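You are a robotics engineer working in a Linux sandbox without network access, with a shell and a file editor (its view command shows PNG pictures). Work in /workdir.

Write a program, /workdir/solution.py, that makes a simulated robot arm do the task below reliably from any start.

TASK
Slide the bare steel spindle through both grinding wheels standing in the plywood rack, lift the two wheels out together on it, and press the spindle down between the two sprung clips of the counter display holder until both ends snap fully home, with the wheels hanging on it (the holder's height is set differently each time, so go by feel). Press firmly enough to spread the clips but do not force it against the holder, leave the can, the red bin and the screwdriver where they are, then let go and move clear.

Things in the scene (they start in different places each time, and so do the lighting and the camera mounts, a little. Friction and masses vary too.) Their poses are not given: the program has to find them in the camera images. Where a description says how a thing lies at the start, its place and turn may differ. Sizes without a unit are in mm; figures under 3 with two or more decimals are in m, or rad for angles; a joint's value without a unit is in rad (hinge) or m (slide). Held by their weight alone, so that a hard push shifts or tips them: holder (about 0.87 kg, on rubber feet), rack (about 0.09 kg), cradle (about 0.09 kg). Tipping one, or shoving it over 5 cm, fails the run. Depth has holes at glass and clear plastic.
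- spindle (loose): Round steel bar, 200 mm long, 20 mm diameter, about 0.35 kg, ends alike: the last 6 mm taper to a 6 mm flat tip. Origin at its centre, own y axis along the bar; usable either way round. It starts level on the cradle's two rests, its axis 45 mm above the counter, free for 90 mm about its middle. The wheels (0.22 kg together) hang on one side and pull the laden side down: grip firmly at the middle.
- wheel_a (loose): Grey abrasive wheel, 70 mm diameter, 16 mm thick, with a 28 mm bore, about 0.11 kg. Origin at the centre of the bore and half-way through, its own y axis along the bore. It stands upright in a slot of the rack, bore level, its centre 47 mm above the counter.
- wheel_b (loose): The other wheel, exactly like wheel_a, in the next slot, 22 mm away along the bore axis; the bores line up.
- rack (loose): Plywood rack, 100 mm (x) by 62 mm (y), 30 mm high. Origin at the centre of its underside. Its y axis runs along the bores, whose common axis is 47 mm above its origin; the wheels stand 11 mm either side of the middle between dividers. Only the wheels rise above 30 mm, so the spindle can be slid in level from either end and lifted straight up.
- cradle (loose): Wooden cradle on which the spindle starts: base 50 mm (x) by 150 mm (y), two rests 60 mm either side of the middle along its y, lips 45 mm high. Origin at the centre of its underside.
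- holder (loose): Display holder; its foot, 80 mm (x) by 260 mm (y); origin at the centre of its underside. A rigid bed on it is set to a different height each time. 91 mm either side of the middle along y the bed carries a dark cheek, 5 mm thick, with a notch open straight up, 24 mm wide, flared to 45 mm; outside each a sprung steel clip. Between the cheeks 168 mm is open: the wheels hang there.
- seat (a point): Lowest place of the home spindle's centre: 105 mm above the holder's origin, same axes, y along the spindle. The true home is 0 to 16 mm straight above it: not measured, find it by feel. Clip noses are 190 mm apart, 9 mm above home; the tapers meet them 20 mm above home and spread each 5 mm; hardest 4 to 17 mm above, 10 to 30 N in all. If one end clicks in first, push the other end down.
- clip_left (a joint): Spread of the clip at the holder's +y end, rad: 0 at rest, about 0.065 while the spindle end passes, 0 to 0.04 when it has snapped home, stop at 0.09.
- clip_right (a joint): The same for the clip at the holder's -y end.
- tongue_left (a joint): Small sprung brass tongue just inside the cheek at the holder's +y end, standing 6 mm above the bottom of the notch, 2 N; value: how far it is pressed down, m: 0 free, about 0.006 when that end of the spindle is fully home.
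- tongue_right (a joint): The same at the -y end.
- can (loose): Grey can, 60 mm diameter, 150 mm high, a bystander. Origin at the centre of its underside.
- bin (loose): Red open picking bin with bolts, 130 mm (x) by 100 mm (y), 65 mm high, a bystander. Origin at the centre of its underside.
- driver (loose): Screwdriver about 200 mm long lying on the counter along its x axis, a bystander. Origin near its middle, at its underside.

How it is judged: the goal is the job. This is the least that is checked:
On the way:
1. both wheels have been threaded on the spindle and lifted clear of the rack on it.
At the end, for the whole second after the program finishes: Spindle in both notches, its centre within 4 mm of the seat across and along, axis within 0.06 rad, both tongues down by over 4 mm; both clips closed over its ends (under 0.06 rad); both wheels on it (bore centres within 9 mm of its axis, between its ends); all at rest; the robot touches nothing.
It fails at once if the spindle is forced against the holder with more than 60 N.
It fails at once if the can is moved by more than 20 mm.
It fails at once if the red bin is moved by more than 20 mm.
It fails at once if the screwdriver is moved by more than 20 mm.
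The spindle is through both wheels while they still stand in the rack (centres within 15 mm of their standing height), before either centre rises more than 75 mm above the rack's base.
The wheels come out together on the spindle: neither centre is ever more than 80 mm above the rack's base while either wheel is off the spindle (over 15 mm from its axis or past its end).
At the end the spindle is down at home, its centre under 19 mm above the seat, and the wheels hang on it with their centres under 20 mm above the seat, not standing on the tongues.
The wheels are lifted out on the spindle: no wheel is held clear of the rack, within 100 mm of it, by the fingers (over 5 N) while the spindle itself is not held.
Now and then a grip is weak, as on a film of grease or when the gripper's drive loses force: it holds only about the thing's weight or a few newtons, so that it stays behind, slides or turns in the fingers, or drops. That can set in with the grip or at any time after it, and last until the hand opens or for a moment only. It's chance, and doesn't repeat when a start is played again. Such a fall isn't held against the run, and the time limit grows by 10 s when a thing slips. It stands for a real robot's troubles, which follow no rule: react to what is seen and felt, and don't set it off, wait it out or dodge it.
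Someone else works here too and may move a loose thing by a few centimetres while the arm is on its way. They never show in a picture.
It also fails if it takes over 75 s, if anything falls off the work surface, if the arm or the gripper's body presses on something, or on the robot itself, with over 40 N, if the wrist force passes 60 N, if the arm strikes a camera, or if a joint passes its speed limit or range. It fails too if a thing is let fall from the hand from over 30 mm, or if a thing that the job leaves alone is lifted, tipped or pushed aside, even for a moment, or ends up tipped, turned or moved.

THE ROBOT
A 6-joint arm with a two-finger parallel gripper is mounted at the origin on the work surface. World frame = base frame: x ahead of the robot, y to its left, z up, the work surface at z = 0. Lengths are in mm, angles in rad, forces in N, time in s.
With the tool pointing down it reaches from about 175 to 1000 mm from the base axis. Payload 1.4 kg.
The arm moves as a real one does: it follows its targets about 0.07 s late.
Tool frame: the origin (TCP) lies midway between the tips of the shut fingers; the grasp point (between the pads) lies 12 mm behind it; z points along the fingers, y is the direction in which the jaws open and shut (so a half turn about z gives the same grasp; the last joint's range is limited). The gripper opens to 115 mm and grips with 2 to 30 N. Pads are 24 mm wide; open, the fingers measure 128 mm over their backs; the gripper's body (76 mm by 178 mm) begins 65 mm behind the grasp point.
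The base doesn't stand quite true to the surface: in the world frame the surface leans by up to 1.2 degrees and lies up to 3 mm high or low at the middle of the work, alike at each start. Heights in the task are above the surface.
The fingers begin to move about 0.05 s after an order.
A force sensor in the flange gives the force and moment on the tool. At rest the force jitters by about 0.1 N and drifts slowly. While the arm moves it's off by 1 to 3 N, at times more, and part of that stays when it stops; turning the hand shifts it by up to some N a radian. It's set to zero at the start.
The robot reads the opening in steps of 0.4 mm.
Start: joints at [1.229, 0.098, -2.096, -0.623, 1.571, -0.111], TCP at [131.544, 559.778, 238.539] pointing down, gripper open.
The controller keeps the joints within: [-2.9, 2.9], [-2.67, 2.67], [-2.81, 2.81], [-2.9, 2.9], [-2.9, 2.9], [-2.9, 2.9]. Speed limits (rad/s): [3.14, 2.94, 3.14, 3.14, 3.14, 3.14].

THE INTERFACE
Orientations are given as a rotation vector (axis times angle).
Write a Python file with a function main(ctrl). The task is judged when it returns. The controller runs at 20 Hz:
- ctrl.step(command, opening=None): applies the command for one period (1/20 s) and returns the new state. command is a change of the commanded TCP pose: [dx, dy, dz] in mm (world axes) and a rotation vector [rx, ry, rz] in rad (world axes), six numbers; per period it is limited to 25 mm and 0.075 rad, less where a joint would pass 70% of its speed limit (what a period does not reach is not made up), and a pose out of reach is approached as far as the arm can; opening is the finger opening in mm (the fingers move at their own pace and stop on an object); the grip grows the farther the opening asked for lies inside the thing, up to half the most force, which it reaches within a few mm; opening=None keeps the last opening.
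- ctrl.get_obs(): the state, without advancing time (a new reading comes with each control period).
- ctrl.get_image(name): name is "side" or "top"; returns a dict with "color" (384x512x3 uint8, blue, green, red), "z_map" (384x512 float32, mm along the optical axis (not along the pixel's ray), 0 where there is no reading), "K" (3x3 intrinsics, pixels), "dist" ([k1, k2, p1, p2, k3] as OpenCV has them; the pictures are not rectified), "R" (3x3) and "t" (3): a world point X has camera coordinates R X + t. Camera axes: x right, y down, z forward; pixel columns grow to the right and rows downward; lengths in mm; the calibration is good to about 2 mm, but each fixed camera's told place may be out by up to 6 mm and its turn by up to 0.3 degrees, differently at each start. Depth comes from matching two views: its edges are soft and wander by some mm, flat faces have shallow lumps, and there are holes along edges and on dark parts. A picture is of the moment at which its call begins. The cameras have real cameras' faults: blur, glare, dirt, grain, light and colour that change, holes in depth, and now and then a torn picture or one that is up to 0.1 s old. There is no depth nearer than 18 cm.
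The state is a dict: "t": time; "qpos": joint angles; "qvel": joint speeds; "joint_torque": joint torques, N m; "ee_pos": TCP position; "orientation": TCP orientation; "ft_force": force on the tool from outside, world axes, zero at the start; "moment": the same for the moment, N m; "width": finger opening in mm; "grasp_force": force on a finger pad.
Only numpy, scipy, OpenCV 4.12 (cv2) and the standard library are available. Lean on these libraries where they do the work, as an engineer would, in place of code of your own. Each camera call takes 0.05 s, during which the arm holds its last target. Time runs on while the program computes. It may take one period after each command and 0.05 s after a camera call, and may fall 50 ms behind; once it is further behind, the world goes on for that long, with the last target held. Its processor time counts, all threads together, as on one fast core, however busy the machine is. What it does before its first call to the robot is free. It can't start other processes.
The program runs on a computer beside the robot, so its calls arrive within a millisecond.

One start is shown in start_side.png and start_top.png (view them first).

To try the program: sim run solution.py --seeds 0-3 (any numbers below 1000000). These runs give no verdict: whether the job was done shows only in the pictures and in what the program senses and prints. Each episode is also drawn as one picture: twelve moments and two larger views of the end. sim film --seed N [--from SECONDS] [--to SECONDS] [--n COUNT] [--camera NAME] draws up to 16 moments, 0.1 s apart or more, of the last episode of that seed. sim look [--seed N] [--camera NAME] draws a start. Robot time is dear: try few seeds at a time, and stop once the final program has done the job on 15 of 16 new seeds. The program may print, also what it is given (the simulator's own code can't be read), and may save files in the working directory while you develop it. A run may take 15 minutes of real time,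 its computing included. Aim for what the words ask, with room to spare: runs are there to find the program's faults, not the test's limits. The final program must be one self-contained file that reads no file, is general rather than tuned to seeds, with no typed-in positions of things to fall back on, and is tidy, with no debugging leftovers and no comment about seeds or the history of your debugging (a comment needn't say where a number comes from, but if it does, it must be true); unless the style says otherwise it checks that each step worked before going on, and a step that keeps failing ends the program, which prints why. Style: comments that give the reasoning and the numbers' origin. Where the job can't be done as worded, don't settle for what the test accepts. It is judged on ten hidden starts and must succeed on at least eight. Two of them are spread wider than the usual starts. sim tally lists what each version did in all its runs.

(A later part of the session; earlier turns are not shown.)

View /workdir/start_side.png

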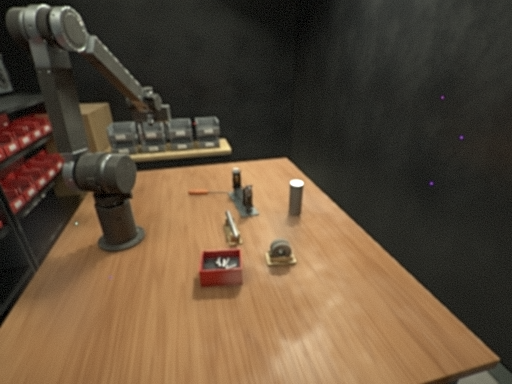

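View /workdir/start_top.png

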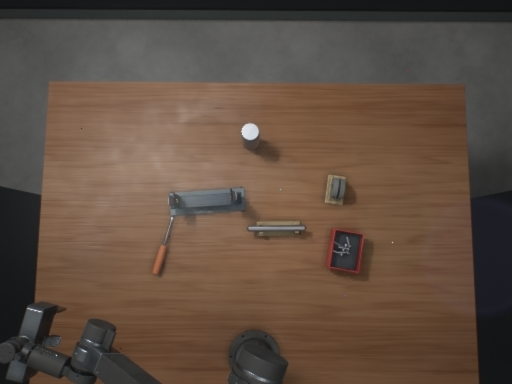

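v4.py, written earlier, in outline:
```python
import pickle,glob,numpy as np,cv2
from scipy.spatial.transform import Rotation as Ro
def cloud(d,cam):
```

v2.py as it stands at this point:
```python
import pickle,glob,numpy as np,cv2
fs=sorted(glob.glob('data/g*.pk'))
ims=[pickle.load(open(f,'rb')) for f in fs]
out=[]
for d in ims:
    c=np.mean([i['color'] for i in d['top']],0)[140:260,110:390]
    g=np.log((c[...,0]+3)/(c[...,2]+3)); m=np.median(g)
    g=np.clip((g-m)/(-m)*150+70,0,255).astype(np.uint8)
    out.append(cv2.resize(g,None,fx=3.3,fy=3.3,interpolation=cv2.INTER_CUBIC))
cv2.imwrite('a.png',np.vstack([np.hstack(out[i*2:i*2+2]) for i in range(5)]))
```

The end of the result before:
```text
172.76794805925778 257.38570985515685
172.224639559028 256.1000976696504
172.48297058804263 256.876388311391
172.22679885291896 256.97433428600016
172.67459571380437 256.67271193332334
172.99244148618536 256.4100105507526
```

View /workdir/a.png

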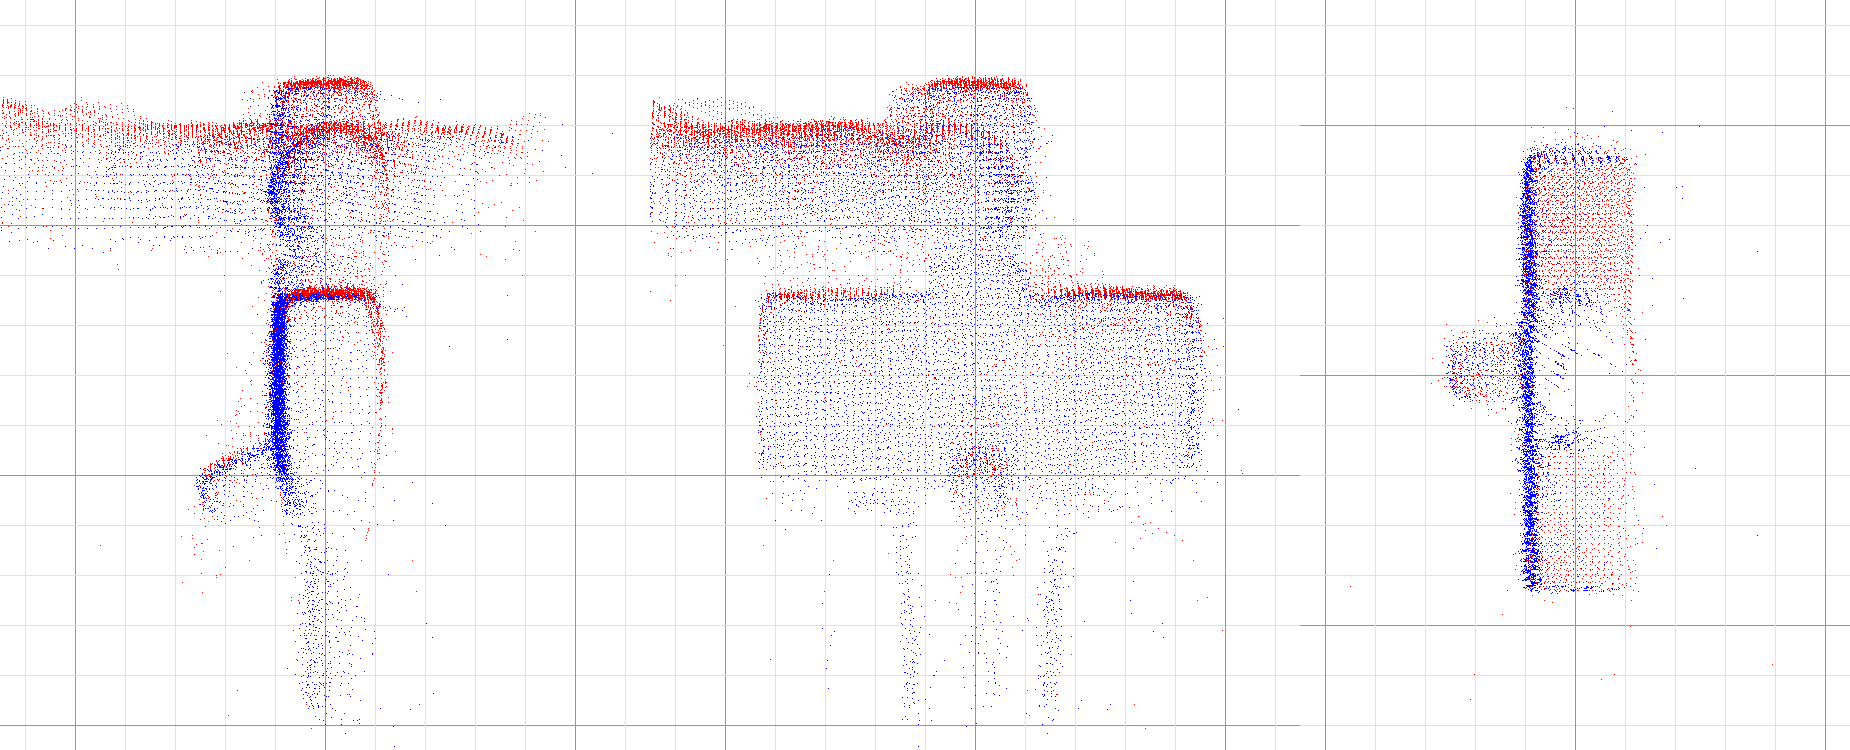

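```bash
cd /workdir; cat > per.py <<'E'
import itertools
import cv2
import numpy as np
from scipy.optimize import least_squares
from scipy.spatial.transform import Rotation
from scipy.special import expit

UP = np.array([0.0, 0.0, 1.0])
CELL = 4.0
MAP_MIN = np.array([120.0, -620.0])
MAP_SHAPE = (220, 310)
MAP_MIDDLE = np.append(MAP_MIN + np.array(MAP_SHAPE) * CELL / 2, 0.0)


def box(x, y, z):
    return np.array(list(itertools.product(x, y, z)), float)

def rings(*sections):
    a = np.linspace(0, 2 * np.pi, 24, endpoint=False)
    return np.vstack([np.c_[np.full_like(a, x), r * np.cos(a), r * np.sin(a)] for x, r in sections])

def wheel(x):
    p = rings((x - 8, 35), (x + 8, 35)) + 47 * UP
    return p[p[:, 2] > 28]

SPINDLE = [[rings((-100, 3), (-94, 10), (94, 10), (100, 3))]]
RACK = [[box((-31, 31), (-50, 50), (0, 10))], [wheel(-11), wheel(11)]]
HOLDER = [[box((-130, 130), (-40, 40), (3, 10))] + [box((s * 88, s * 110), (-17, 17), (10, 150)) for s in (-1, 1)]]
BODY = [[box((-21, 21), (-88, 88), (100, 170))]]

def turn(yaw, pitch=0.0):
    return Rotation.from_euler('ZY', [yaw, -pitch])

def disc(n):
    return cv2.getStructuringElement(cv2.MORPH_ELLIPSE, (n, n))

def grow(mask, r):
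    return cv2.dilate(mask.astype(np.uint8), disc(2 * r + 1)) > 0

def mean_depth(shots):
    z = np.sort([s['z_map'] for s in shots], axis=0)
    seen = (z > 0).sum(0)
    middle = np.take_along_axis(z, (len(z) - 1 - seen // 2).clip(0)[None], 0)
    good = (z > 0) & (abs(z - middle) < 15)
    return np.where(seen * 2 >= len(z), (z * good).sum(0) / good.sum(0).clip(1), np.nan)

class Camera:
    def __init__(self, shots):
        self.K, self.dist = shots[0]['K'], shots[0]['dist']
        v, u = np.indices(shots[0]['z_map'].shape, dtype=np.float32)
        xy = cv2.undistortPoints(np.dstack([u, v]).reshape(-1, 1, 2), self.K, self.dist)
        self.rays = np.dstack([xy.reshape(*u.shape, 2), np.ones_like(u)])
        self.R, self.t = shots[0]['R'], shots[0]['t']
        p = self.points(mean_depth(shots))[::2, ::2].reshape(-1, 3) - MAP_MIDDLE
        p = p[(abs(p) < [300, 500, 30]).all(1)]
        A, flat = np.c_[p[:, :2], np.ones(len(p))], np.ones(len(p), bool)
        for band in (12, 7, 5, 5):
            plane = np.linalg.lstsq(A[flat], p[flat, 2], rcond=None)[0]
            flat = abs(A @ plane - p[:, 2]) < band
        self.lean = np.array([plane[1], -plane[0], 0.0])
        level = Rotation.from_rotvec(self.lean).as_matrix()
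        self.t = self.t + self.R @ (MAP_MIDDLE + plane[2] * UP - level @ MAP_MIDDLE)
        self.R = self.R @ level
        self.plane=plane

    def points(self, depth):
        return (self.rays * depth[..., None] - self.t) @ self.R

    def project(self, points):
        return cv2.projectPoints(points, cv2.Rodrigues(self.R)[0], self.t, self.K, self.dist)[0][:, 0]

class View:
    def __init__(self, camera, shots):
        self.camera = camera
        self.points = camera.points(mean_depth(shots))
        self.z = self.points[..., 2]
        colour = np.mean([s['color'] for s in shots], axis=0, dtype=np.float32)
        ratio = np.log((colour[..., 0] + 3) / (colour[..., 2] + 3))
        self.grey = (1 - ratio / np.median(ratio[abs(self.z) < 5])).clip(-0.2, 1.2)
        cells = np.round((self.points[..., :2] - MAP_MIN) / CELL)
        ok = ((cells >= 0) & (cells < MAP_SHAPE)).all(2)
        order = np.argsort(self.z[ok])
        i, j = cells[ok][order].astype(int).T
        self.height = np.full(MAP_SHAPE, np.nan, np.float32)
        self.height[i, j] = self.z[ok][order]
        self.grey_map = np.zeros(MAP_SHAPE, np.float32)
        self.grey_map[i, j] = self.grey[ok][order]

    def cover(self, model, position, rotation, pixels):
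        layers = []
        for solids in model:
            bare = 1.0
            for solid in solids:
                hull = cv2.convexHull(self.camera.project(rotation.apply(solid) + position).astype(np.float32))[:, 0]
                side = np.roll(hull, -1, 0) - hull
                normal = side[:, ::-1] * [1, -1] / (np.linalg.norm(side, axis=1, keepdims=True) + 1e-9)
                outside = (pixels @ normal.T - (hull * normal).sum(1)).max(1)
                bare = bare * expit(outside / 0.5)
            layers = [layer * bare for layer in layers] + [1 - bare]
        return np.array(layers)

    def fit(self, model, position, yaw, pitch=0.0, turn_free=True):
        pose = np.array([position[0], position[1], yaw * 100])
        def cover(pose, pixels):
            return self.cover(model, [pose[0], pose[1], position[2]], turn(pose[2] / 100, pitch), pixels)
        corners = self.camera.project(turn(yaw, pitch).apply(np.vstack(sum(model, []))) + position)
        lo = (corners.min(0) - 12).clip(0).astype(int)
        hi = np.minimum(corners.max(0) + 12, self.z.shape[::-1]).astype(int)
        patch = np.s_[lo[1]:hi[1], lo[0]:hi[0]]
        grey, z = self.grey[patch], self.z[patch]
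        pixels = np.dstack(np.indices(grey.shape)[::-1]) + lo
        start = pose.copy()
        stiff = np.array([0.02, 0.02, 0.02 if turn_free else 30])
        for _ in range(2):
            inside = cover(pose, pixels.reshape(-1, 2)).sum(0).reshape(grey.shape) > 0.5
            foreign = (grey > 0.65) & ~(z < 6) & ~grow(inside, 3)
            use = grow(inside, 4) & ~grow(foreign, 5)
            if use.sum()<30: return None
            def misfit(p):
                A = np.c_[cover(p, pixels[use]).T, np.ones(use.sum())]
                self.levels = np.linalg.lstsq(A, grey[use], rcond=None)[0]
                return np.r_[A @ self.levels - grey[use], stiff * (p - start)]
            result = least_squares(lambda d: misfit(pose + d - 100), np.full(3,100.), diff_step=1e-3, loss='soft_l1', f_scale=0.15, xtol=3e-4, max_nfev=12)
            pose = pose + result.x - 100
        rms = np.sqrt(np.mean(result.fun ** 2))
        self.dbg=(patch,use,rms,np.sqrt(np.diag(np.linalg.inv(result.jac.T@result.jac)))*rms,self.levels)
        return np.array([pose[0], pose[1], position[2]]), pose[2] / 100

def holder_shape(a, b):
    h = np.where((a < 130) & (b < 40), 10.0, 0.0)
    h[(a < 115) & (b < 22)] = 48
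    h[(a > 86) & (a < 106) & (b < 20)] = 125
    return h, (a < 136) & (b < 44)

def rack_shape(a, b):
    h = np.where((a < 31) & (b < 50), 15.0, 0.0)
    h = np.where((a < 19) & (b < 35), 47 + np.sqrt((35 ** 2 - b ** 2).clip(0)), h)
    return h, (a < 44) & (b < 60)

def spindle_shape(a, b):
    return ((a < 100) & (b < 9)) * 1.0, (a < 112) & (b < 9) | (a < 100) & (b > 15) & (b < 26)

def search(values, known, shape, size, yaws):
    r = int(size / CELL)
    x, y = (np.indices((2 * r + 1,) * 2) - r) * CELL
    known = known.astype(np.float32)
    values = np.where(known > 0, values, 0).astype(np.float32)
    def total(image, kernel):
        return cv2.filter2D(image, -1, kernel.astype(np.float32), borderType=cv2.BORDER_CONSTANT)
    best = (np.inf,)
    for yaw in yaws:
        c, s = np.cos(yaw), np.sin(yaw)
        h, w = shape(abs(c * x + s * y), abs(c * y - s * x))
        full = (w * h * h).sum()
        cost = (total(values ** 2, w) - 2 * total(values, w * h) + 0.7 * total(known, w * h * h)) / full + 0.3
        cell = np.unravel_index(cost.argmin(), cost.shape)
        best = min(best, (cost[cell], cell, yaw))
    return best[0], np.append(MAP_MIN + np.array(best[1]) * CELL, 0), best[2]

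def find(view):
    h = view.height
    known = h < 175
    yaws = np.radians(np.arange(0, 180, 6))
    out = {'holder': search(h, known, holder_shape, 144, yaws), 'rack': search(h, known, rack_shape, 76, yaws)}
    filled = cv2.morphologyEx(np.nan_to_num(h), cv2.MORPH_CLOSE, disc(3))
    ridge = (filled - cv2.morphologyEx(filled, cv2.MORPH_OPEN, disc(9)) > 10) & (view.grey_map > 0.55)
    out['spindle'] = search(ridge, known, spindle_shape, 116, np.radians(np.arange(0, 180, 4)))
    return out
E
cat > t1.py <<'E'
import pickle,glob,time
from per import *
from v4 import plot
def draw(im,cam,model,p,R,S,o,col):
    for s in sum(model,[]):
        h=cv2.convexHull(cam.project(R.apply(s)+p).astype(np.float32))[:,0]
        cv2.polylines(im,[np.int32(((h-o+.5)*S-.5)*16)],True,col,1,cv2.LINE_AA,4)
if __name__=='__main__':
  rows=[];sets={'holder':[],'rack':[],'spindle':[]}
  for f in sorted(glob.glob('data/g*.pk')):
    d=pickle.load(open(f,'rb'));t=time.time();cam=Camera(d['top']);v=View(cam,d['top']);t1=time.time();r=find(v);t2=time.time();row=[]
    side=Camera(d['side']);vs=View(side,d['side'])
    col=np.mean([i['color'] for i in d['top']],0)
    for n,m,z,(w,h),S in(('holder',HOLDER,0,(100,50),5),('rack',RACK,0,(42,42),6),('spindle',SPINDLE,45,(80,50),5)):
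        c,p,y=r[n];t3=time.time();q,yy=v.fit(m,p+z*UP,y)
        print(n,round(c,2),q.round(1),round(np.degrees(yy),1),'d',(q-p)[:2].round(1),round(np.degrees(yy-y),1),round(v.dbg[2],2),v.dbg[3].round(2),v.dbg[4].round(2),round(time.time()-t3,2))
        o=(cam.project(q[None]+[0,0,20])[0]-[w/2,h/2]).astype(int);im=col[o[1]:o[1]+h,o[0]:o[0]+w];im=cv2.resize(np.clip(im/np.percentile(im,99)*255,0,255).astype(np.uint8),None,fx=S,fy=S,interpolation=cv2.INTER_CUBIC)
        draw(im,cam,m,q,turn(yy),S,o,(0,255,0));row.append(im[:250])
        for vv,cc in((v,(0,0,255)),(vs,(255,0,0))):
            P=turn(yy).inv().apply(vv.points.reshape(-1,3)-q*[1,1,0]);P=P[(abs(P)<[150,55,200]).all(1)&(P[:,2]>3)];
            if n=='holder':
                if vv is v: bed=np.median(P[(abs(P[:,0])<60)&(abs(P[:,1])<12),2]);print('bed',bed,'foot',np.median(P[(abs(P[:,0])<100)&(abs(P[:,1]-32)<4),2]))
                P[:,2]-=np.where(P[:,2]>25,bed-42,0)
            if vv is v or n!='spindle':sets[n].append((P,cc))
    print(round(t1-t,2),round(t2-t1,2));rows.append(np.hstack(row))
  cv2.imwrite('a.png',np.hstack([np.vstack(rows[:5]),np.vstack(rows[5:])]))
  cv2.imwrite('b.png',np.vstack([np.hstack([plot(sets[n],(0,2),(-150,150,0,180),3),plot(sets[n],(1,2),(-60,60,0,180),3),plot([(P[P[:,2]>20],c) for P,c in sets[n] if c[2]],(0,1),(-150,150,-90,90),3)]) for n in sets]))
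E
OMP_NUM_THREADS=1 python3 t1.py
```

View /workdir/a.png

View /workdir/b.png

```text
holder 0.13 [ 654.6 -167.6    0. ] 91.4 d [-5.4  0.4] 1.4 0.15 [0.09 0.15 0.12] [ 1.1  -0.01] 0.04
bed 47.20656372026048 foot 7.866870667288792
rack 0.1 [636.5 207.1   0. ] 64.7 d [-3.5  3.1] 4.7 0.1 [0.22 0.18 0.71] [0.37 0.8  0.09] 0.02
spindle 0.09 [ 537.1 -132.    45. ] 76.9 d [1.1 4. ] 0.9 0.19 [0.33 1.21 0.32] [0.78 0.18] 0.01
0.07 1.1
holder 0.17 [594.5 243.3   0. ] 91.7 d [-5.5 -0.7] 1.7 0.13 [0.07 0.15 0.1 ] [1.07 0.08] 0.03
bed 40.21931274280604 foot 7.932514252753699
rack 0.09 [ 640.  -160.7    0. ] 98.2 d [ 0.  -0.7] 2.2 0.08 [0.14 0.09 0.38] [ 0.45  1.06 -0.  ] 0.02
spindle 0.04 [474.4  62.4  45. ] 120.1 d [-1.6 -1.6] 0.1 0.12 [0.32 0.54 0.16] [0.8  0.31] 0.01
0.07 1.05
holder 0.16 [579.7 230.3   0. ] 102.4 d [-4.3 -1.7] 0.4 0.18 [0.12 0.23 0.15] [0.97 0.02] 0.03
bed 45.96611686818919 foot 8.04952183726852
rack 0.11 [ 581.6 -271.     0. ] 57.0 d [-2.4  1. ] -3.0 0.09 [0.18 0.15 0.53] [0.35 0.8  0.02] 0.02
spindle 0.15 [414.1  64.6  45. ] 84.7 d [2.1 4.6] 0.7 0.13 [0.14 0.77 0.23] [0.71 0.16] 0.01
0.06 1.05
holder 0.18 [638.9 216.4   0. ] 74.3 d [-1.1 -3.6] 2.3 0.14 [0.12 0.19 0.13] [1.   0.19] 0.04
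bed 36.4647557873694 foot 7.605985631197002
rack 0.12 [ 531.2 -383.5    0. ] 90.5 d [-0.8 -3.5] 6.5 0.08 [0.12 0.08 0.39] [ 0.43  1.25 -0.08] 0.02
spindle 0.07 [549.1 -62.   45. ] 121.6 d [-2.9  2. ] 1.6 0.15 [0.39 0.62 0.19] [1.01 0.21] 0.01
0.06 1.08
holder 0.15 [ 504.7 -180.6    0. ] 98.2 d [0.7 3.4] 2.2 0.14 [0.09 0.19 0.11] [0.97 0.11] 0.02
bed 35.876755909538666 foot 8.078284128496492
rack 0.09 [615.9 284.7   0. ] 109.6 d [3.9 4.7] 1.6 0.14 [0.31 0.26 1.25] [-0.06  0.61  0.29] 0.04
spindle 0.06 [415.1  68.9  45. ] 118.2 d [-0.9  0.9] 2.2 0.13 [0.46 0.82 0.28] [0.59 0.33] 0.02
0.06 1.05
holder 0.17 [ 645.2 -214.9    0. ] 82.3 d [-2.8  1.1] -1.7 0.2 [0.11 0.21 0.15] [ 1.01 -0.  ] 0.03
bed 45.62757282401258 foot 7.364577953927113
rack 0.12 [621.  327.8   0. ] 81.2 d [ 1.  -0.2] 3.2 0.13 [0.3  0.23 1.01] [0.34 0.77 0.04] 0.02
spindle 0.14 [ 466.7 -130.7   45. ] 61.8 d [2.7 5.3] 1.8 0.16 [0.41 0.73 0.29] [0.7  0.12] 0.01
0.07 1.07
holder 0.17 [586.5 255.7   0. ] 96.1 d [-1.5 -0.3] 0.1 0.17 [0.1  0.2  0.14] [0.96 0.01] 0.02
bed 50.64682754077519 foot 7.724745747133682
rack 0.09 [ 508.8 -161.9    0. ] 106.5 d [0.8 2.1] -1.5 0.08 [0.21 0.13 0.53] [0.33 0.76 0.08] 0.02
spindle 0.12 [489.   17.8  45. ] 78.5 d [-3.  -2.2] -1.5 0.14 [0.23 0.93 0.25] [0.65 0.23] 0.01
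0.06 1.06
holder 0.19 [ 632.7 -204.4    0. ] 100.5 d [0.7 3.6] -1.5 0.15 [0.1  0.19 0.13] [0.92 0.09] 0.03
bed 40.82858226938094 foot 7.230391518032142
rack 0.1 [676.  189.1   0. ] 73.0 d [4.  1.1] -5.0 0.12 [0.3  0.24 1.2 ] [0.1  0.71 0.11] 0.03
spindle 0.13 [ 455.2 -138.5   45. ] 70.8 d [-0.8 -2.5] -1.2 0.13 [0.24 0.6  0.23] [0.69 0.13] 0.01
0.06 1.06
holder 0.17 [555.4 313.2   0. ] 73.4 d [-0.6  1.2] 1.4 0.19 [0.15 0.26 0.17] [0.85 0.19] 0.03
bed 46.70139225382292 foot 8.564384610437795
rack 0.09 [ 660.3 -206.4    0. ] 91.0 d [0.3 5.6] -5.0 0.1 [0.17 0.1  0.37] [ 0.79  1.07 -0.17] 0.02
spindle 0.13 [ 509.4 -106.7   45. ] 103.2 d [-2.6  5.3] -0.8 0.21 [0.39 1.26 0.49] [0.66 0.19] 0.02
0.06 1.04
holder 0.19 [492.3 314.9   0. ] 76.5 d [ 0.3 -1.1] -1.5 0.16 [0.1  0.17 0.12] [ 1.06 -0.02] 0.03
bed 49.24939346806616 foot 7.628244190141952
rack 0.09 [ 644.4 -153.9    0. ] 92.4 d [-3.6 -1.9] -3.6 0.12 [0.29 0.17 0.74] [ 0.34  0.86 -0.05] 0.03
spindle 0.08 [ 473.8 -103.5   45. ] 80.2 d [-2.2 -3.5] 0.2 0.16 [0.18 0.72 0.25] [0.81 0.14] 0.01
0.07 1.06
```

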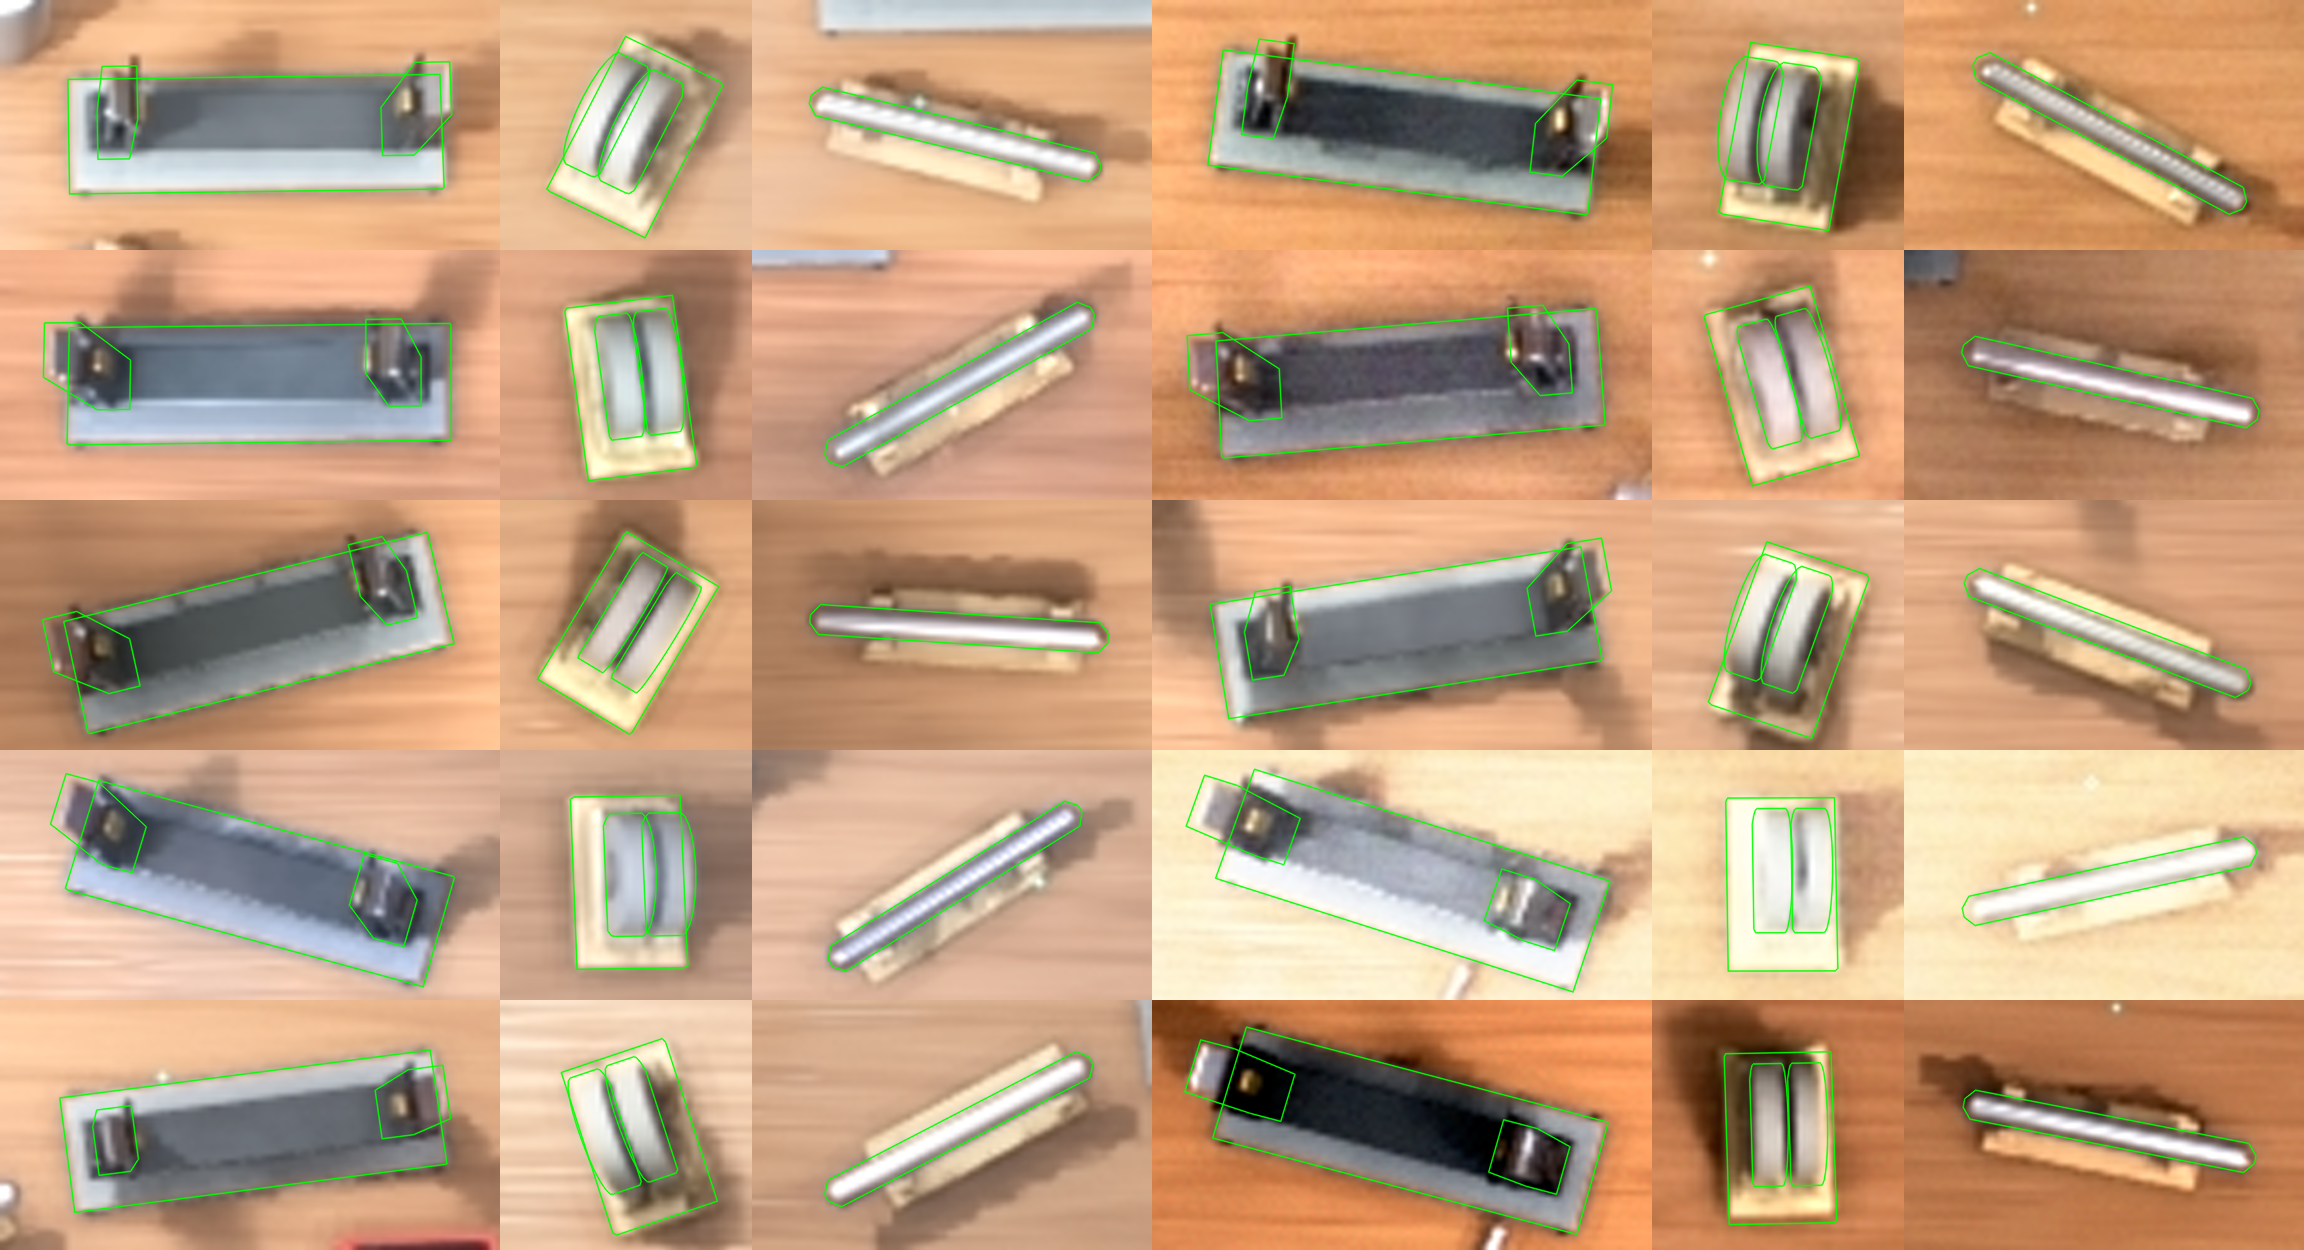

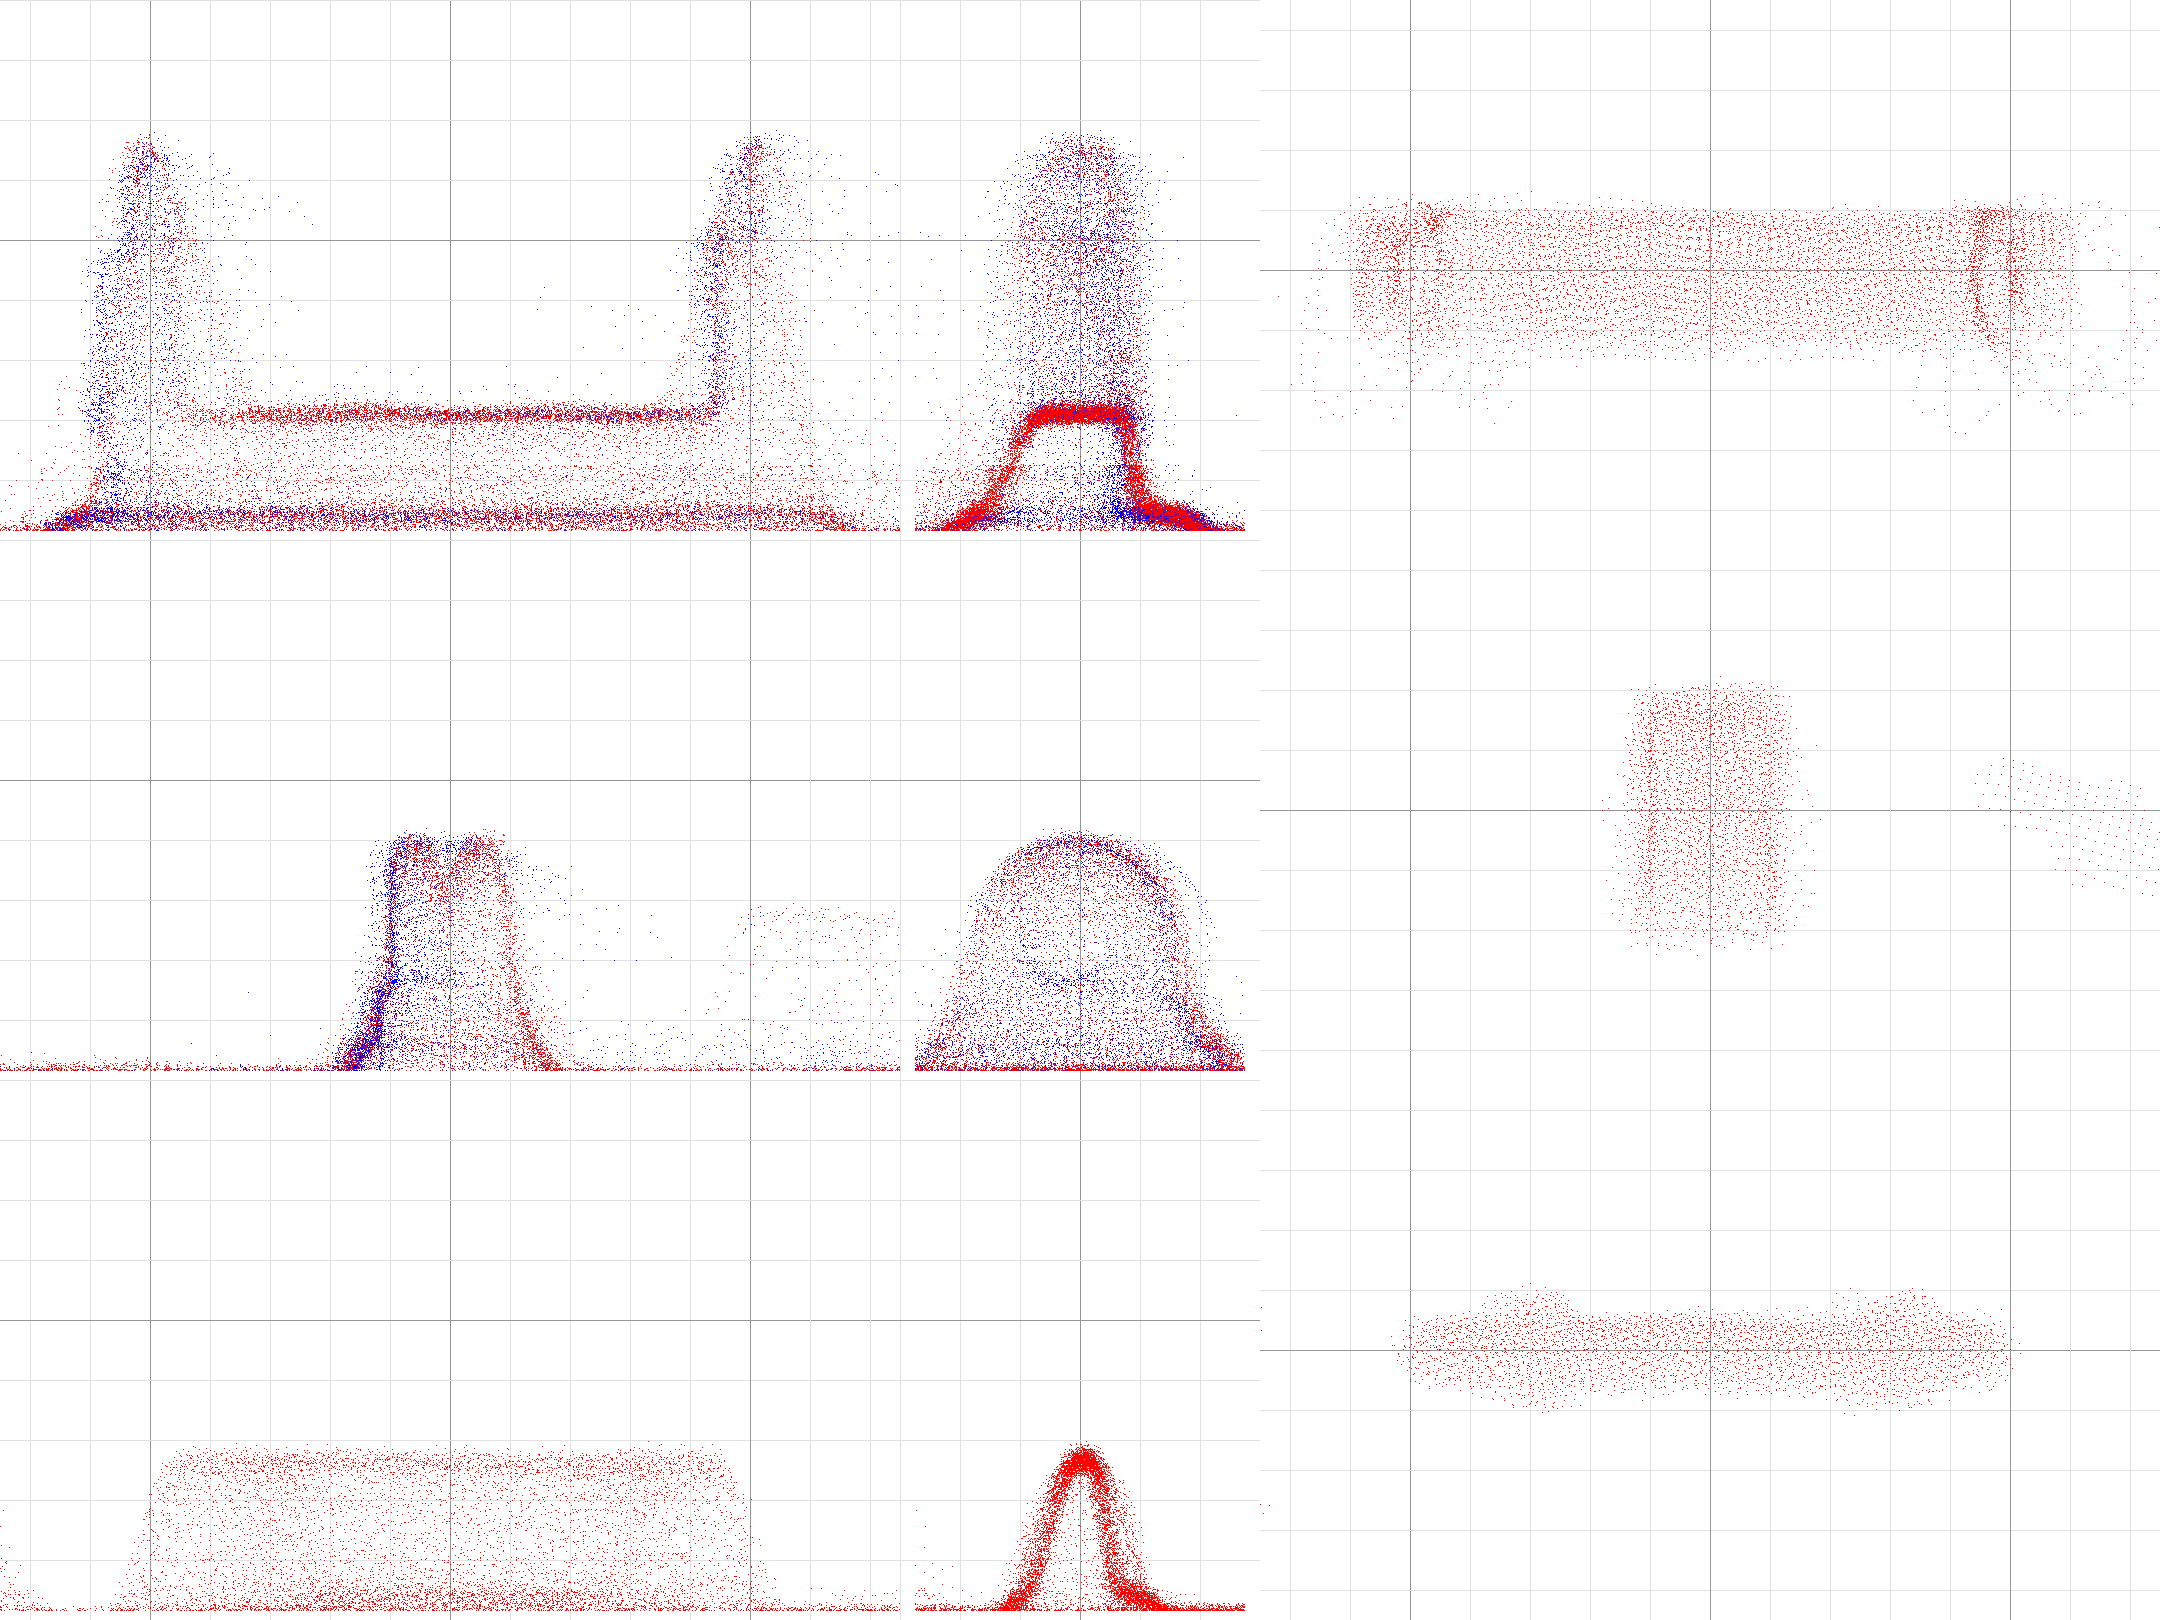

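```bash
cd /workdir; python3 - <<'E'
s=open('per.py').read()
a=s.index("    def cover(");b=s.index("def holder_shape")
s=s[:a]+'''    def cover(self, model, pose, pixels, swell=0.0):
        layers = []
        for solids in model:
            bare = 1.0
            for solid in solids:
                hull = cv2.convexHull(self.camera.project(pose.place(solid)).astype(np.float32))[:, 0]
                side = np.roll(hull, -1, 0) - hull
                normal = side[:, ::-1] * [1, -1] / (np.linalg.norm(side, axis=1, keepdims=True) + 1e-9)
                outside = (pixels @ normal.T - (hull * normal).sum(1)).max(-1)
                bare = bare * expit((outside - swell) / 0.5)
            layers = [layer * bare for layer in layers] + [1 - bare]
        return np.array(layers)

    def fit(self, model, guess, ignore=(), turn_free=True):
        corners = self.camera.project(guess.place(np.vstack(sum(model, []))))
        lo = (corners.min(0) - 12).clip(0).astype(int)
        hi = np.minimum(corners.max(0) + 12, self.z.shape[::-1]).astype(int)
        patch = np.s_[lo[1]:hi[1], lo[0]:hi[0]]
        grey, z = self.grey[patch], self.z[patch]
        pixels = np.dstack(np.indices(grey.shape)[::-1]) + lo
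        stiff = np.array([0.02, 0.02, 0.02 if turn_free else 30, 1.0])

        def pose(x):
            return guess._replace(p=guess.p + [x[0], x[1], 0], yaw=guess.yaw + x[2] / 100)

        def misfit(x):
            A = np.c_[self.cover(model, pose(x), pixels[use], x[3]).T, np.ones(use.sum())]
            levels = np.linalg.lstsq(A, grey[use], rcond=None)[0]
            return np.r_[A @ levels - grey[use], stiff * x]

        x = np.zeros(4)
        for _ in range(2):
            inside = self.cover(model, pose(x), pixels).sum(0) > 0.5
            foreign = (grey > 0.65) & ~(z < 6) & ~grow(inside, 3)
            use = grow(inside, 4) & ~grow(foreign, 5)
            if ignore:
                use &= self.cover([ignore], pose(x), pixels, 2.0)[0] < 0.5
            if (use & inside).sum() < 30:
                return None, None
            result = least_squares(misfit, x, lambda x: approx_fprime(x, misfit, 0.05), loss='soft_l1', f_scale=0.15, ftol=1e-3, max_nfev=12, x_scale=[5,5,5,0.5])
            x = result.x
        doubt = np.sqrt(np.diag(np.linalg.inv(result.jac.T @ result.jac)))[:3] * 0.15
        self.dbg=(patch,use,np.sqrt(np.mean(result.fun ** 2)),x)
        return pose(x), doubt

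'''+s[b:]
s=s.replace("import least_squares","import approx_fprime, least_squares").replace("import itertools","import itertools\nfrom typing import NamedTuple")
s=s.replace("def disc(",'''class Pose(NamedTuple):
    p: np.ndarray
    yaw: float
    pitch: float = 0.0
    @property
    def R(self):
        return turn(self.yaw,self.pitch)
    def place(self, q):
        return self.R.apply(q) + self.p
    def local(self, q):
        return (q - self.p) @ self.R.as_matrix()
    def moved(self, x=0,y=0,z=0):
        return self._replace(p=self.place([x,y,z]))
    def at(self,z):
        return self._replace(p=np.append(self.p[:2],z))

def disc(''')
s=s.replace("HOLDER = [[box((-130, 130), (-40, 40), (3, 10))] + [box((s * 88, s * 110), (-17, 17), (10, 150)) for s in (-1, 1)]]","HOLDER = [[box((-130, 130), (-40, 40), (2, 8)), box((-112,112),(-20,20),(8,43))]]\nPOSTS = [box((s * 88, s * 108), (-22, 22), (40, 145)) for s in (-1, 1)]")
s=s.replace("(a < 22)","(a < 22)").replace("np.append(MAP_MIN + np.array(best[1]) * CELL, 0), best[2]","Pose(np.append(MAP_MIN + np.array(best[1]) * CELL, 0), best[2])")
open('per.py','w').write(s)
E
cat > e2_tail.py <<'E'

import pickle,time
FLIP=Rotation.from_euler('x',np.pi)
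class Arm:
    def __init__(s,ctrl,lean):
        s.ctrl=ctrl;s.L=Rotation.from_rotvec(lean);s.offset=np.zeros(3);s.o=ctrl.get_obs()
        s.cp=s.o['ee_pos'].copy();s.cR=Rotation.from_rotvec(s.o['orientation']);s.target=s.hand();s.log=[];s.tag=''
    def hand(s):
        R=s.L.inv()*Rotation.from_rotvec(s.o['orientation'])*FLIP;y,p,_=R.as_euler('ZYX')
        return Pose(s.L.inv().apply(s.o['ee_pos']-MAP_MIDDLE)+MAP_MIDDLE+s.offset+R.apply(12*UP),y,-p)
    def step(s,T,op=None):
        p=s.L.apply(T.place(-12*UP)-s.offset-MAP_MIDDLE)+MAP_MIDDLE;R=s.L*T.R*FLIP
        s.o=s.ctrl.step(np.r_[p-s.cp,(R*s.cR.inv()).as_rotvec()],op);s.cp,s.cR,s.target=p,R,T
        s.log.append((s.tag,s.o,T.p,s.hand().p,T.yaw))
    def move(s,T,v=350,op=None,acc=900):
        A=s.target;d=np.linalg.norm(T.p-A.p);a=abs(T.yaw-A.yaw)
        n=int(20*max(1.5*d/v,np.sqrt(6*d/acc),1.5*a/1.3,np.sqrt(6*a/4)))+1
        for k in range(1,n+1):
            u=k/n;u=u*u*(3-2*u);s.step(Pose(*[x+(y-x)*u for x,y in zip(A,T)]),op)
    def wait(s,n,op=None):
        for i in range(n):s.step(s.target,op)
def main(ctrl):
    shots=lambda n,k:[ctrl.get_image(n) for i in range(k)]
    st=shots('top',5);cam=Camera(st);side=Camera(shots('side',3));v=View(cam,st);r=find(v)
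    arm=Arm(ctrl,(cam.lean+side.lean)/2);ID=time.time_ns()%100000;print('ID',ID);cnt=[0]
    H,_=v.fit(HOLDER,r['holder'][1],POSTS);Rk,_=v.fit(RACK,r['rack'][1]);S,_=v.fit(SPINDLE,r['spindle'][1].at(45))
    P=H.local(v.points.reshape(-1,3));bed=np.median(P[(abs(P[:,0])<60)&(abs(P[:,1])<12),2]);print(H,Rk,S,bed,cam.plane)
    pickle.dump((cam,st[:3],H,Rk,S),open(f'data/e2_{ID}_cam.pk','wb'))
    def look(reg=True):
        arm.wait(4);sh=shots('top',4);v=View(cam,sh);h=arm.hand()
        P=h.local(v.points.reshape(-1,3));m=(abs(P[:,0])<13)&(abs(P[:,1])>40)&(abs(P[:,1])<76)&(abs(P[:,2]-158)<14);dz=np.median(P[m,2])-158
        g=h.moved(z=dz-12);b,sd=v.fit(BODY,g,turn_free=False);d=np.append((b.p-g.p)[:2],dz)
        print('look',cnt[0],arm.tag,'reg',(arm.offset+d).round(1),sd.round(2),v.dbg[2:],m.sum())
        pickle.dump((sh,h._replace(p=h.p+d),shots('side',1)),open(f'data/e2_{ID}_{cnt[0]}.pk','wb'));cnt[0]+=1
        if reg: arm.offset+=d;arm.target=arm.target._replace(p=arm.target.p+d)
        return v
    def near(P):
        y=P.yaw+np.pi*np.round((arm.target.yaw-P.yaw)/np.pi);return P._replace(yaw=y)
    S=near(S);arm.tag='hover';arm.move(S.at(200),op=70);arm.move(S.at(110));look()
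    arm.tag='down';arm.move(S,150);look(False);arm.tag='close';arm.wait(16,0);arm.tag='lift';arm.move(S.at(100),150);look();arm.move(S.at(190))
    Rk=near(Rk);ii=np.argwhere(v.height>25)*CELL+MAP_MIN;q=Rk.local(np.c_[ii,np.zeros(len(ii))])
    cl={s:np.hypot((abs(s*q[:,0]+140)-95).clip(0),q[:,1])[np.hypot(q[:,0],q[:,1])>60].min() for s in(1,-1)};s=max(cl,key=cl.get);print(cl)
    E=Rk.moved(-s*134);arm.tag='torack';arm.move(E.at(190));arm.move(E.at(47),200);v=look()
    R2,sd=v.fit(RACK,Rk);print('rack',(R2.p-Rk.p).round(1),R2.yaw-Rk.yaw,sd);Rk=R2;arm.move(Rk.moved(-s*134,0,47));arm.wait(3)
    arm.tag='thread';arm.move(Rk.moved(-s*42,0,47),50);arm.wait(5);arm.tag='liftw';arm.move(Rk.moved(-s*42,0,100),80);look();arm.move(arm.target.at(205))
    H=near(H);arm.tag='carry';arm.move(H.at(205));arm.move(H.at(bed+70+48));v=look();H2,sd=v.fit(HOLDER,H,POSTS);print('holder',(H2.p-H.p).round(1),H2.yaw-H.yaw,sd)
    arm.move(H.at(bed+70+40));arm.wait(5);arm.tag='press';f0=arm.o['ft_force'][2]
    while arm.o['ft_force'][2]-f0<35 and arm.target.p[2]>bed+70-8: arm.step(arm.target.moved(z=-.5))
    arm.wait(5);arm.tag='open';arm.wait(10,60);arm.move(H.at(bed+70+45));arm.wait(10,0);arm.tag='poke';f0=arm.o['ft_force'][2]
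    while arm.o['ft_force'][2]-f0<25 and arm.target.p[2]>bed+70+10: arm.step(arm.target.moved(z=-.4))
    arm.tag='leave';arm.move(H.at(220));arm.move(Pose(np.array([330,0,230.]),arm.target.yaw));look(False)
    pickle.dump((arm.log,bed),open(f'data/e2_{ID}_log.pk','wb'))
E
cat per.py e2_tail.py > e2.py; sim run e2.py --seeds 2-3
```

```text
seed 2: ran (39.41 s, 1.31 s of it while the program computed)
  peaks (forces smoothed over 0.04 s; joint_speed as a share of its limit): {'wrist_N': 28.76, 'joint_speed': 0.31}; upsets: ['holder was moved 19 mm at 6.7 s']
  printed:
    ID 28986
    Pose(p=array([ 645.68321313, -215.91339089,    0.        ]), yaw=np.float64(1.4362315441493134), pitch=0.0) Pose(p=array([620.74603799, 328.42412083,   0.        ]), yaw=np.float64(1.4150589814577919), pitch=0.0) Pose(p=array([ 466.49879789, -131.33129369,   45.        ]), yaw=np.float64(1.07984130420023), pitch=0.0) 45.70890871425998 [ 1.54764070e-05 -1.05408108e-02 -1.20108687e-01]
    look 0 hover reg [-0.6  1.2  4.9] [0.28 0.17 0.01] (np.float64(0.11634986669905524), array([-6.34650667e-01,  1.21197780e+00,  7.17730743e-04,  1.95728506e-01])) 118
    look 1 down reg [-0.8  1.3  5.7] [0.29 0.18 0.01] (np.float64(0.11479772210553182), array([-0.19555867,  0.13287133,  0.00078534,  0.23166184])) 106
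    look 2 lift reg [-0.9  1.4  2.8] [0.28 0.17 0.01] (np.float64(0.12302758422440911), array([-0.27788846,  0.17546386,  0.00068545,  0.13262512])) 116
    {1: np.float64(163.24137116170277), -1: np.float64(237.682867734133)}
    look 3 torack reg [4.4 7.8 5.3] [0.37 0.21 0.01] (np.float64(0.18090789409271327), array([ 5.35514915e+00,  6.45433065e+00,  4.78547457e-04, -1.77372910e+00])) 148
    rack [-2.9  0.2  0. ] -0.01960304563065507 [0.4405888  0.41524644 1.12317241]
    look 4 liftw reg [5.  8.3 2.9] [0.36 0.2  0.01] (np.float64(0.17430205432863868), array([ 5.42228180e-01,  4.18230224e-01,  5.05427370e-04, -1.76392227e+00])) 130
    look 5 carry reg [ 3.8 -0.5  4.1] [0.29 0.16 0.01] (np.float64(0.12290245756842101), array([-1.16023179e+00, -8.79517487e+00, -1.63353344e-04, -4.24206077e-01])) 117
    holder [16.6 -9.   0. ] -0.002234070444812275 [0.13924806 0.1931396  0.16690291]
    look 6 leave reg [1.5 2.9 1.6] [0.27 0.15 0.01] (np.float64(0.15631164316395066), array([-2.29690314e+00,  3.46426428e+00, -2.29063366e-03, -6.59632363e-02])) 154
seed 3: ran (37.24 s, 1.29 s of it while the program computed)
  peaks (forces smoothed over 0.04 s; joint_speed as a share of its limit): {'wrist_N': 8.82, 'joint_speed': 0.4}; upsets: ['holder was moved 25 mm at 4.6 s']
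  printed:
    ID 54984
    Pose(p=array([ 504.95836816, -181.90070209,    0.        ]), yaw=np.float64(1.713938115098176), pitch=0.0) Pose(p=array([616.00130781, 284.66570321,   0.        ]), yaw=np.float64(1.9107653880905129), pitch=0.0) Pose(p=array([415.0973452 ,  68.80095942,  45.        ]), yaw=np.float64(2.0626498867628094), pitch=0.0) 35.81386438202649 [-2.72644681e-03 -1.57749891e-02 -4.07839051e+00]
    look 0 hover reg [-0.9 -1.9  5.2] [0.18 0.15 0.01] (np.float64(0.087503159995016), array([-9.04305875e-01, -1.92402550e+00, -5.73774459e-04, -4.30779158e-01])) 163
    look 1 down reg [-0.5 -2.1  5.3] [0.2  0.16 0.01] (np.float64(0.08449664010214986), array([ 0.41787979, -0.18386258, -0.0004303 , -0.29800087])) 155
    look 2 lift reg [-1.2 -1.8  3.7] [0.19 0.16 0.01] (np.float64(0.08536115507249), array([-0.28162814,  0.14922548, -0.00049071, -0.37566457])) 175
    {1: np.float64(129.04396829337088), -1: np.float64(245.52376837300037)}
    look 3 torack reg [4.5 3.9 3.8] [0.44 0.35 0.01] (np.float64(0.09626993493833143), array([ 5.65538353e+00,  5.65603410e+00, -8.90943546e-05, -1.08238142e+00])) 87
    rack [-0.2 -0.1  0. ] 0.0017998059247761322 [0.3336683  0.29358573 1.34141925]
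    look 4 liftw reg [12.6 13.2  1.6] [0.67 0.58 0.01] (np.float64(0.10130033481303348), array([ 8.14539664e+00,  9.32088826e+00, -5.13844904e-05, -1.38334492e+00])) 83
    look 5 carry reg [-3.5 -5.9  3.3] [0.6  0.19 0.01] (np.float64(0.19898825418721483), array([-1.61495805e+01, -1.90947915e+01, -8.76672494e-05, -1.15695178e-01])) 84
    holder [-12.7  21.3   0. ] 9.516694879740939e-05 [0.16800994 0.21944739 0.22703464]
    look 6 leave reg [ 2.  -1.9  3.2] [0.24 0.15 0.01] (np.float64(0.11813730142857662), array([ 5.50562532e+00,  4.00391110e+00, -8.73770550e-04, -1.73369367e-01])) 192
seed 2 drawn, picture: /workdir/pics/film_14_2.png
seed 3 drawn, picture: /workdir/pics/film_14_3.png
2 run
```

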